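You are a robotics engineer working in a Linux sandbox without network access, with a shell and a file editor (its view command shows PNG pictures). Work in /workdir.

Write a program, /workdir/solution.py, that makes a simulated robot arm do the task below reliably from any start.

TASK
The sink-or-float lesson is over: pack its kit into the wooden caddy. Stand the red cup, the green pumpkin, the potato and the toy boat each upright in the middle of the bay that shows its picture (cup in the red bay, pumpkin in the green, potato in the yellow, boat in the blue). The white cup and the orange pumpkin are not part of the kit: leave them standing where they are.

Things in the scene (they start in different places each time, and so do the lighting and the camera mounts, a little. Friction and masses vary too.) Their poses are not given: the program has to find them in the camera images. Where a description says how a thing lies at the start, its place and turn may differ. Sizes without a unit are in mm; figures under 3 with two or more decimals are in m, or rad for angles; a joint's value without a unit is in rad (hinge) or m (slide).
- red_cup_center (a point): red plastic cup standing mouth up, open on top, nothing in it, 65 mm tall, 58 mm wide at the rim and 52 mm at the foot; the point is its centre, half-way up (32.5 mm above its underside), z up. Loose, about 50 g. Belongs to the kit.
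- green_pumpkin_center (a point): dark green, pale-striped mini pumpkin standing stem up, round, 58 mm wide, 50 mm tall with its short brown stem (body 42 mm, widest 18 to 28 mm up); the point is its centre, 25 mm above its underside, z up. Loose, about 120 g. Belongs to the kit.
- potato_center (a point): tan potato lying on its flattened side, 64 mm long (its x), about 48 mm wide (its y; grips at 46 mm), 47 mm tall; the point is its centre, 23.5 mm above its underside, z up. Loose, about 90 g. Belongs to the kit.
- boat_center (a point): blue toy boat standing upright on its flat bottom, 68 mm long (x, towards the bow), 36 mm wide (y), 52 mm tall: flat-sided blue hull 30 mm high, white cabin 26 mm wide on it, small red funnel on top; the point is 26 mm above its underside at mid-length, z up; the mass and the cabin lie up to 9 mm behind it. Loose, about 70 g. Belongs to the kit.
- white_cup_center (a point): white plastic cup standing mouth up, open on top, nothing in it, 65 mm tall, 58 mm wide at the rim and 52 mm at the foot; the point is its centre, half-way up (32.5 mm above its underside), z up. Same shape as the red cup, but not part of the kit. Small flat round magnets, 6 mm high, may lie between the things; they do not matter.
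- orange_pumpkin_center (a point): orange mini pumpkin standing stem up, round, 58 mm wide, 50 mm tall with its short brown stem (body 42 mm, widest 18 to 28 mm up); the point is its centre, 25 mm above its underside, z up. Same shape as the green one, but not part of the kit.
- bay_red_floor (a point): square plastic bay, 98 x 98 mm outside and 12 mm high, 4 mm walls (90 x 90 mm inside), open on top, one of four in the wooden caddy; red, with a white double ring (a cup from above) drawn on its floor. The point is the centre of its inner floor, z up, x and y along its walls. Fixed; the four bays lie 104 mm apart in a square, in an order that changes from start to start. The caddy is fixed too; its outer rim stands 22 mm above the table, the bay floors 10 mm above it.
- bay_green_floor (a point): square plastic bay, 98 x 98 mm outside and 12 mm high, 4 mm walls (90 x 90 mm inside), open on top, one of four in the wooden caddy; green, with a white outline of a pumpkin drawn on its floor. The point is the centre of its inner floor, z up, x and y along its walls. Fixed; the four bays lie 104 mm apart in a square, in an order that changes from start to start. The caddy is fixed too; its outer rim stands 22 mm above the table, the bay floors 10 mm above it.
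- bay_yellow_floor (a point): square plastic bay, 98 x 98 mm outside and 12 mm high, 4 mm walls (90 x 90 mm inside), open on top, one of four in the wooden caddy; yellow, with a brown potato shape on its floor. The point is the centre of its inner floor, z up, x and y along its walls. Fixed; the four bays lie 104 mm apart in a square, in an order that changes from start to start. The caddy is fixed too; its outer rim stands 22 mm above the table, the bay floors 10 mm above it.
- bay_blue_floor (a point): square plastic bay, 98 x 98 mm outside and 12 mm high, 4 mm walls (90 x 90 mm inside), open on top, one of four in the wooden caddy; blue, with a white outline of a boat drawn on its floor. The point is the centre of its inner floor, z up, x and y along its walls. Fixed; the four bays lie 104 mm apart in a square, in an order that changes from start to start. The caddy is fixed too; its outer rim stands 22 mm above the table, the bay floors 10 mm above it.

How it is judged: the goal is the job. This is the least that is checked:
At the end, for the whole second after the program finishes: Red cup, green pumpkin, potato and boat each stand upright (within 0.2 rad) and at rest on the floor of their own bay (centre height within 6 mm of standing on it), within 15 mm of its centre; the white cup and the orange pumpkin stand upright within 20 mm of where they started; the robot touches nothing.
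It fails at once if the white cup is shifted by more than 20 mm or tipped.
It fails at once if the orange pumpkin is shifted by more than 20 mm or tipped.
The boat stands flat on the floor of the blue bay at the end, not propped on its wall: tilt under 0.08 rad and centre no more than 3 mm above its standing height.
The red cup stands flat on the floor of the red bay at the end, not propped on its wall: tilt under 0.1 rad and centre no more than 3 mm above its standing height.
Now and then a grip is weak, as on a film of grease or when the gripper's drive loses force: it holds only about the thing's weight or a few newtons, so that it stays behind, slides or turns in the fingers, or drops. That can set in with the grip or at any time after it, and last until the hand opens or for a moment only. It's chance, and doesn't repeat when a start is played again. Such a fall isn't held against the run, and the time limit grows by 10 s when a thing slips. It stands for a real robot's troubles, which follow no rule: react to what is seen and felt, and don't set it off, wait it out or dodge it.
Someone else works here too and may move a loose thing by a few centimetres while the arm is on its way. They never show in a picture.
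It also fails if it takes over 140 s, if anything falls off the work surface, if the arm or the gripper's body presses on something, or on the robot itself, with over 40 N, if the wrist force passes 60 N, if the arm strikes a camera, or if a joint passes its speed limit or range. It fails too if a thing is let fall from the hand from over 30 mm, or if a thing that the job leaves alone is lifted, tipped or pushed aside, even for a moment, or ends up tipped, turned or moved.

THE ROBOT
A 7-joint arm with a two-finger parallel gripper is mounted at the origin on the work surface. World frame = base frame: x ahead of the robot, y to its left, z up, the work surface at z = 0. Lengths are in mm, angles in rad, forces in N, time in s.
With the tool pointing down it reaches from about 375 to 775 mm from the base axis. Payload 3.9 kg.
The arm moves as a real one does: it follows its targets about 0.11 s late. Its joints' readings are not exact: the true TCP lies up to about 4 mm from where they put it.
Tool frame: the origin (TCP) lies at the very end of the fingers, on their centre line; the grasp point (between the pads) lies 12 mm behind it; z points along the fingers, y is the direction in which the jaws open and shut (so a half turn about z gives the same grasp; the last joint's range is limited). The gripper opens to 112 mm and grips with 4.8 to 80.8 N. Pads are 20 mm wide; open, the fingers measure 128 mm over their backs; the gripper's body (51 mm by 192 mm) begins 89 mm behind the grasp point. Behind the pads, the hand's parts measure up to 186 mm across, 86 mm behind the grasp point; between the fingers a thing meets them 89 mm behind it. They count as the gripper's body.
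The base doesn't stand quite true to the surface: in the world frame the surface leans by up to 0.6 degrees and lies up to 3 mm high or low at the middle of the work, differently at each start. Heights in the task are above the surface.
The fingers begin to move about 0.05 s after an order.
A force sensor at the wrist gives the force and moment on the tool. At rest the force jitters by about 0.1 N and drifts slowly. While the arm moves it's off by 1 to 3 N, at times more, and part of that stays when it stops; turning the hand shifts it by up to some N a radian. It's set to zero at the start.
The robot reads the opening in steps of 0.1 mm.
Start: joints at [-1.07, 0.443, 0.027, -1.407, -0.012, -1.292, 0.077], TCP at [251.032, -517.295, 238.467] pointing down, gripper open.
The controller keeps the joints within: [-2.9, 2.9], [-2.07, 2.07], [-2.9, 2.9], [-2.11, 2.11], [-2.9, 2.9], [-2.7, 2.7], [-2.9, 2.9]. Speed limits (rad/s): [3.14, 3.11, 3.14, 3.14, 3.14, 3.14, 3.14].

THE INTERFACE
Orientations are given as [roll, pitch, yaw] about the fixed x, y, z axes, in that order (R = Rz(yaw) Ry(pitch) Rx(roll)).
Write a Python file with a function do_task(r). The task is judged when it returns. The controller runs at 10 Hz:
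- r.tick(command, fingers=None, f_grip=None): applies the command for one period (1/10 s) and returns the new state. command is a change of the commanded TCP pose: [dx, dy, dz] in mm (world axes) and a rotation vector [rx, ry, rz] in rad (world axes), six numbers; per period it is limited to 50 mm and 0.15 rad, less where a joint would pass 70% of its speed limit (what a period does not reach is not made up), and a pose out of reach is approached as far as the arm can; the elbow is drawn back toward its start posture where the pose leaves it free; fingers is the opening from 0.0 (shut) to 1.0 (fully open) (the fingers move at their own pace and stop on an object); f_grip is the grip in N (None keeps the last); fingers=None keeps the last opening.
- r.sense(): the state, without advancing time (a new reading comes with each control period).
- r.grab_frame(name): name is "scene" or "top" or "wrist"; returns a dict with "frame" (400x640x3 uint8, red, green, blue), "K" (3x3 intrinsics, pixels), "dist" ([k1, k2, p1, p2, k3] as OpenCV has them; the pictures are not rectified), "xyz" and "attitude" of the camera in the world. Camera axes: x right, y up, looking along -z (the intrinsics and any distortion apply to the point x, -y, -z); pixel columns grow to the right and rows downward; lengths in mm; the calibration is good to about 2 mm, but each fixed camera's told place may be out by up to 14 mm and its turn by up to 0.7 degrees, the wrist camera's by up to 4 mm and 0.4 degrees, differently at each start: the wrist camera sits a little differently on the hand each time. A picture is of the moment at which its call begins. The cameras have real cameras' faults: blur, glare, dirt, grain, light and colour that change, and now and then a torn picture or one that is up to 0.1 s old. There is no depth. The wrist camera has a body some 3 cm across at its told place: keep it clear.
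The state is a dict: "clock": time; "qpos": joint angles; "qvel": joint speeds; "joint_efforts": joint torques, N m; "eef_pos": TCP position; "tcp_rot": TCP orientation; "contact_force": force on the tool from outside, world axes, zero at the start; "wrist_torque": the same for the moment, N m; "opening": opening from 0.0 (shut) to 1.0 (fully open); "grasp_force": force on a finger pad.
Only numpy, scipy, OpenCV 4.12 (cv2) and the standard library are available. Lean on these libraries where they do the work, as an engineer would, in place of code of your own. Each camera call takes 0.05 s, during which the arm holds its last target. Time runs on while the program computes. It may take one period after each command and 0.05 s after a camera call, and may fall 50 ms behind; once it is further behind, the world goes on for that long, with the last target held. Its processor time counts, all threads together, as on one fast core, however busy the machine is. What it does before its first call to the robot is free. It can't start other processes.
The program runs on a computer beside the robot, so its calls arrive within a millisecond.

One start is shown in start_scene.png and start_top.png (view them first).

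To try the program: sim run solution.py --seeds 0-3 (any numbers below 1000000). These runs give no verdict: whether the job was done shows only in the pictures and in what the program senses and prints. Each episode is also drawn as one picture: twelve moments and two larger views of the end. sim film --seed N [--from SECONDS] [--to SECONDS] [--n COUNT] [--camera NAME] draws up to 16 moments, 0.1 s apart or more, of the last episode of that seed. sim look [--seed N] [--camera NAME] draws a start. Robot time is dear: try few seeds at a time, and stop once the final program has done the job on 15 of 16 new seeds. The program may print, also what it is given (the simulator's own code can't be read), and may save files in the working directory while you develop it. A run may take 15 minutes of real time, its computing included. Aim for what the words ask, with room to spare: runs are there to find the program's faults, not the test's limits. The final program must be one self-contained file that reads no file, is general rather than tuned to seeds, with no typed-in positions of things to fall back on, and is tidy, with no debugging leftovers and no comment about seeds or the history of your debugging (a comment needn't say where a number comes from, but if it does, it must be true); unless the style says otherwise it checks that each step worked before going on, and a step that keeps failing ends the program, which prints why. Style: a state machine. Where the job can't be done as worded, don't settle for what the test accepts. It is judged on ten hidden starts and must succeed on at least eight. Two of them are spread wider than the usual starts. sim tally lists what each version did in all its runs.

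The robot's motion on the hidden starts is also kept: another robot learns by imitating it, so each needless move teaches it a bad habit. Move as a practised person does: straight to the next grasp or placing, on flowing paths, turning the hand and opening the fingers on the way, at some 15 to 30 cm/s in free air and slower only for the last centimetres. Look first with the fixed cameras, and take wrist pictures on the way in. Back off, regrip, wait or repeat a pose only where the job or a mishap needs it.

View /workdir/start_scene.png

View /workdir/start_top.png

```bash
cd /workdir; ls -la; sim --help; sim run --help; sim look --help; sim film --help; nproc; python3 -V
```

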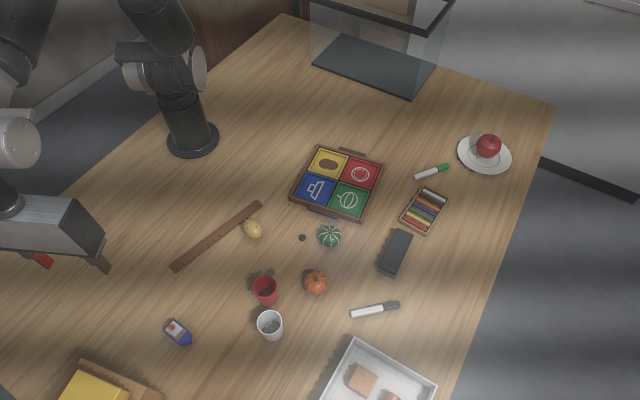

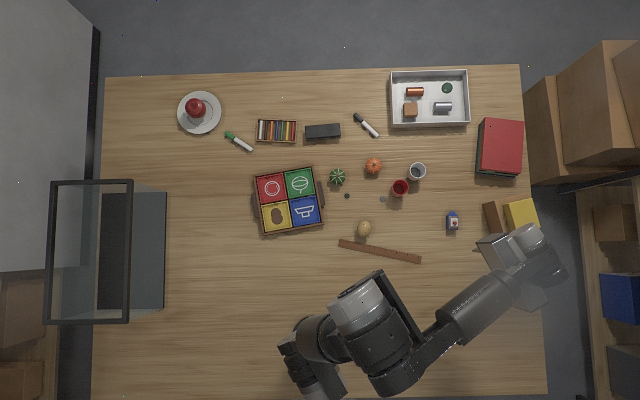

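```text
total 680
drwxr-xr-x  3 agent agent   4096 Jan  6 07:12 .
drwxr-xr-x 23 root  root    4096 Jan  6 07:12 ..
drwxr-xr-x  2 agent agent   4096 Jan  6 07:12 pics
-rw-r--r--  1 agent agent 326203 Jan  1  1970 start_scene.png
-rw-r--r--  1 agent agent 353796 Jan  1  1970 start_top.png
usage: sim [-h] {run,look,film,tally} ...

positional arguments:
  {run,look,film,tally}

options:
  -h, --help            show this help message and exit
usage: sim run [-h] [--seeds SEEDS] [--film] program

positional arguments:
  program

options:
  -h, --help     show this help message and exit
  --seeds SEEDS
  --film
usage: sim look [-h] [--seed SEED] [--camera CAMERA]

options:
  -h, --help       show this help message and exit
  --seed SEED
  --camera CAMERA
usage: sim film [-h] [--seed SEED] [--from START] [--to STOP] [--n N]
                [--camera CAMERA]

options:
  -h, --help       show this help message and exit
  --seed SEED
  --from START
  --to STOP
  --n N
  --camera CAMERA
4
Python 3.13.15
```

```bash
cd /workdir; for s in 0 1 2 3 4 5; do sim look --seed $s --camera top; done; sim look --seed 0 --camera wrist; sim look --seed 0; ls pics
mkdir -p d; cat > cap.py <<'E'
import numpy as np, pickle, time, os
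def do_task(r):
    s=r.sense(); print(s)
    o={}
    for n in ("top","scene","wrist"):
        f=r.grab_frame(n); o[n]=f
        print(n,{k:v for k,v in f.items() if k!='frame'})
    pickle.dump((s,o),open('d/start_%d.pkl'%len(os.listdir('d')),'wb'))
E
sim run cap.py --seeds 0-1; ls d
```

```text
picture: /workdir/pics/look_1.png
picture: /workdir/pics/look_2.png
picture: /workdir/pics/look_3.png
picture: /workdir/pics/look_4.png
picture: /workdir/pics/look_5.png
picture: /workdir/pics/look_6.png
picture: /workdir/pics/look_7.png
picture: /workdir/pics/look_8.png
look_1.png
look_2.png
look_3.png
look_4.png
look_5.png
look_6.png
look_7.png
look_8.png
seed 0: ran (1.45 s)
  peaks (forces smoothed over 0.04 s; joint_speed as a share of its limit): {'wrist_N': 0.02, 'joint_speed': 0.0}
  printed:
    {'clock': 0.0, 'qpos': array([-1.07011958,  0.44350913,  0.02752879, -1.4080205 , -0.01209924,
           -1.29166709,  0.07704382]), 'qvel': array([-6.44958239e-04, -2.93036537e-04, -8.39161566e-04,  5.13782730e-05,
            4.82436636e-04,  8.91841610e-04, -1.79163156e-04]), 'joint_efforts': array([-1.21763097e-01, -3.26292454e+01, -1.49423638e+00,  1.30654344e+01,
           -7.29127372e-01,  3.23273209e-02,  1.56763316e-02]), 'eef_pos': array([ 250.93113222, -516.93155792,  237.83957351]), 'tcp_rot': array([-3.14151823e+00,  1.44712766e-03, -1.11894620e+00]), 'contact_force': array([0., 0., 0.]), 'wrist_torque': array([-0.00343315, -0.00222069, -0.005164  ]), 'grasp_force': 0.0, 'opening': 1.0005173951828725}
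    top {'K': array([[384.21666667,   0.        , 321.66666667],
           [  0.        , 384.09444444, 199.23888889],
           [  0.        ,   0.        ,   1.        ]]), 'dist': array([ 7.630e-03, -4.988e-02, -9.000e-05, -4.700e-04,  3.309e-02]), 'xyz': array([ 346.82992336,  -64.77055316, 1390.48344451]), 'attitude': array([ 0.13001592,  0.00482873, -1.58381437])}
    scene {'K': array([[385.92777778,   0.        , 319.67222222],
           [  0.        , 385.76111111, 204.13333333],
           [  0.        ,   0.        ,   1.        ]]), 'dist': array([-7.390e-03, -5.318e-02, -5.800e-04,  2.000e-05,  3.621e-02]), 'xyz': array([ 825.34667195, -540.04302851,  966.55596589]), 'attitude': array([ 0.57855665, -0.0028378 ,  0.58400473])}
    wrist {'K': array([[223.3       ,   0.        , 305.76666667],
           [  0.        , 239.46666667, 202.36666667],
           [  0.        ,   0.        ,   1.        ]]), 'dist': array([0., 0., 0., 0., 0.]), 'xyz': array([ 273.0159227 , -594.18092237,  429.2273801 ]), 'attitude': array([-2.61875803e-01, -8.89576025e-04, -2.69039317e+00])}
seed 1: ran (1.45 s)
  peaks (forces smoothed over 0.04 s; joint_speed as a share of its limit): {'wrist_N': 0.02, 'joint_speed': 0.0}
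  printed:
    {'clock': 0.0, 'qpos': array([-1.07010346,  0.44353295,  0.02748148, -1.40804868, -0.01209525,
           -1.29159203,  0.0769885 ]), 'qvel': array([-4.34248886e-04, -3.91761542e-05,  4.87807048e-04,  8.68911737e-04,
            4.94065447e-04,  1.15933934e-04,  3.49048634e-04]), 'joint_efforts': array([ 2.18593504e-01, -4.07643846e+01, -1.34139195e+00,  1.30767950e+01,
           -6.85632933e-01,  3.32989034e-02,  1.53359799e-02]), 'eef_pos': array([ 250.92275523, -516.94576189,  237.81733856]), 'tcp_rot': array([-3.14153206e+00,  1.42348524e-03, -1.11891829e+00]), 'contact_force': array([0., 0., 0.]), 'wrist_torque': array([ 0.00509589, -0.01165915,  0.00344948]), 'grasp_force': 0.0, 'opening': 1.0005173951828725}
    top {'K': array([[384.21666667,   0.        , 321.66666667],
           [  0.        , 384.09444444, 199.23888889],
           [  0.        ,   0.        ,   1.        ]]), 'dist': array([ 7.630e-03, -4.988e-02, -9.000e-05, -4.700e-04,  3.309e-02]), 'xyz': array([ 330.81202588,  -42.66952885, 1403.95581929]), 'attitude': array([ 0.13013209,  0.00871385, -1.59060662])}
    scene {'K': array([[385.92777778,   0.        , 319.67222222],
           [  0.        , 385.76111111, 204.13333333],
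           [  0.        ,   0.        ,   1.        ]]), 'dist': array([-7.390e-03, -5.318e-02, -5.800e-04,  2.000e-05,  3.621e-02]), 'xyz': array([ 839.03662519, -553.23014415,  918.06763166]), 'attitude': array([ 0.61253505, -0.00144641,  0.57062143])}
    wrist {'K': array([[223.3       ,   0.        , 305.76666667],
           [  0.        , 239.46666667, 202.36666667],
           [  0.        ,   0.        ,   1.        ]]), 'dist': array([0., 0., 0., 0., 0.]), 'xyz': array([ 273.00151458, -594.18653223,  429.22704939]), 'attitude': array([-2.61872396e-01, -8.96654028e-04, -2.69041157e+00])}
2 run
start_0.pkl
start_1.pkl
```

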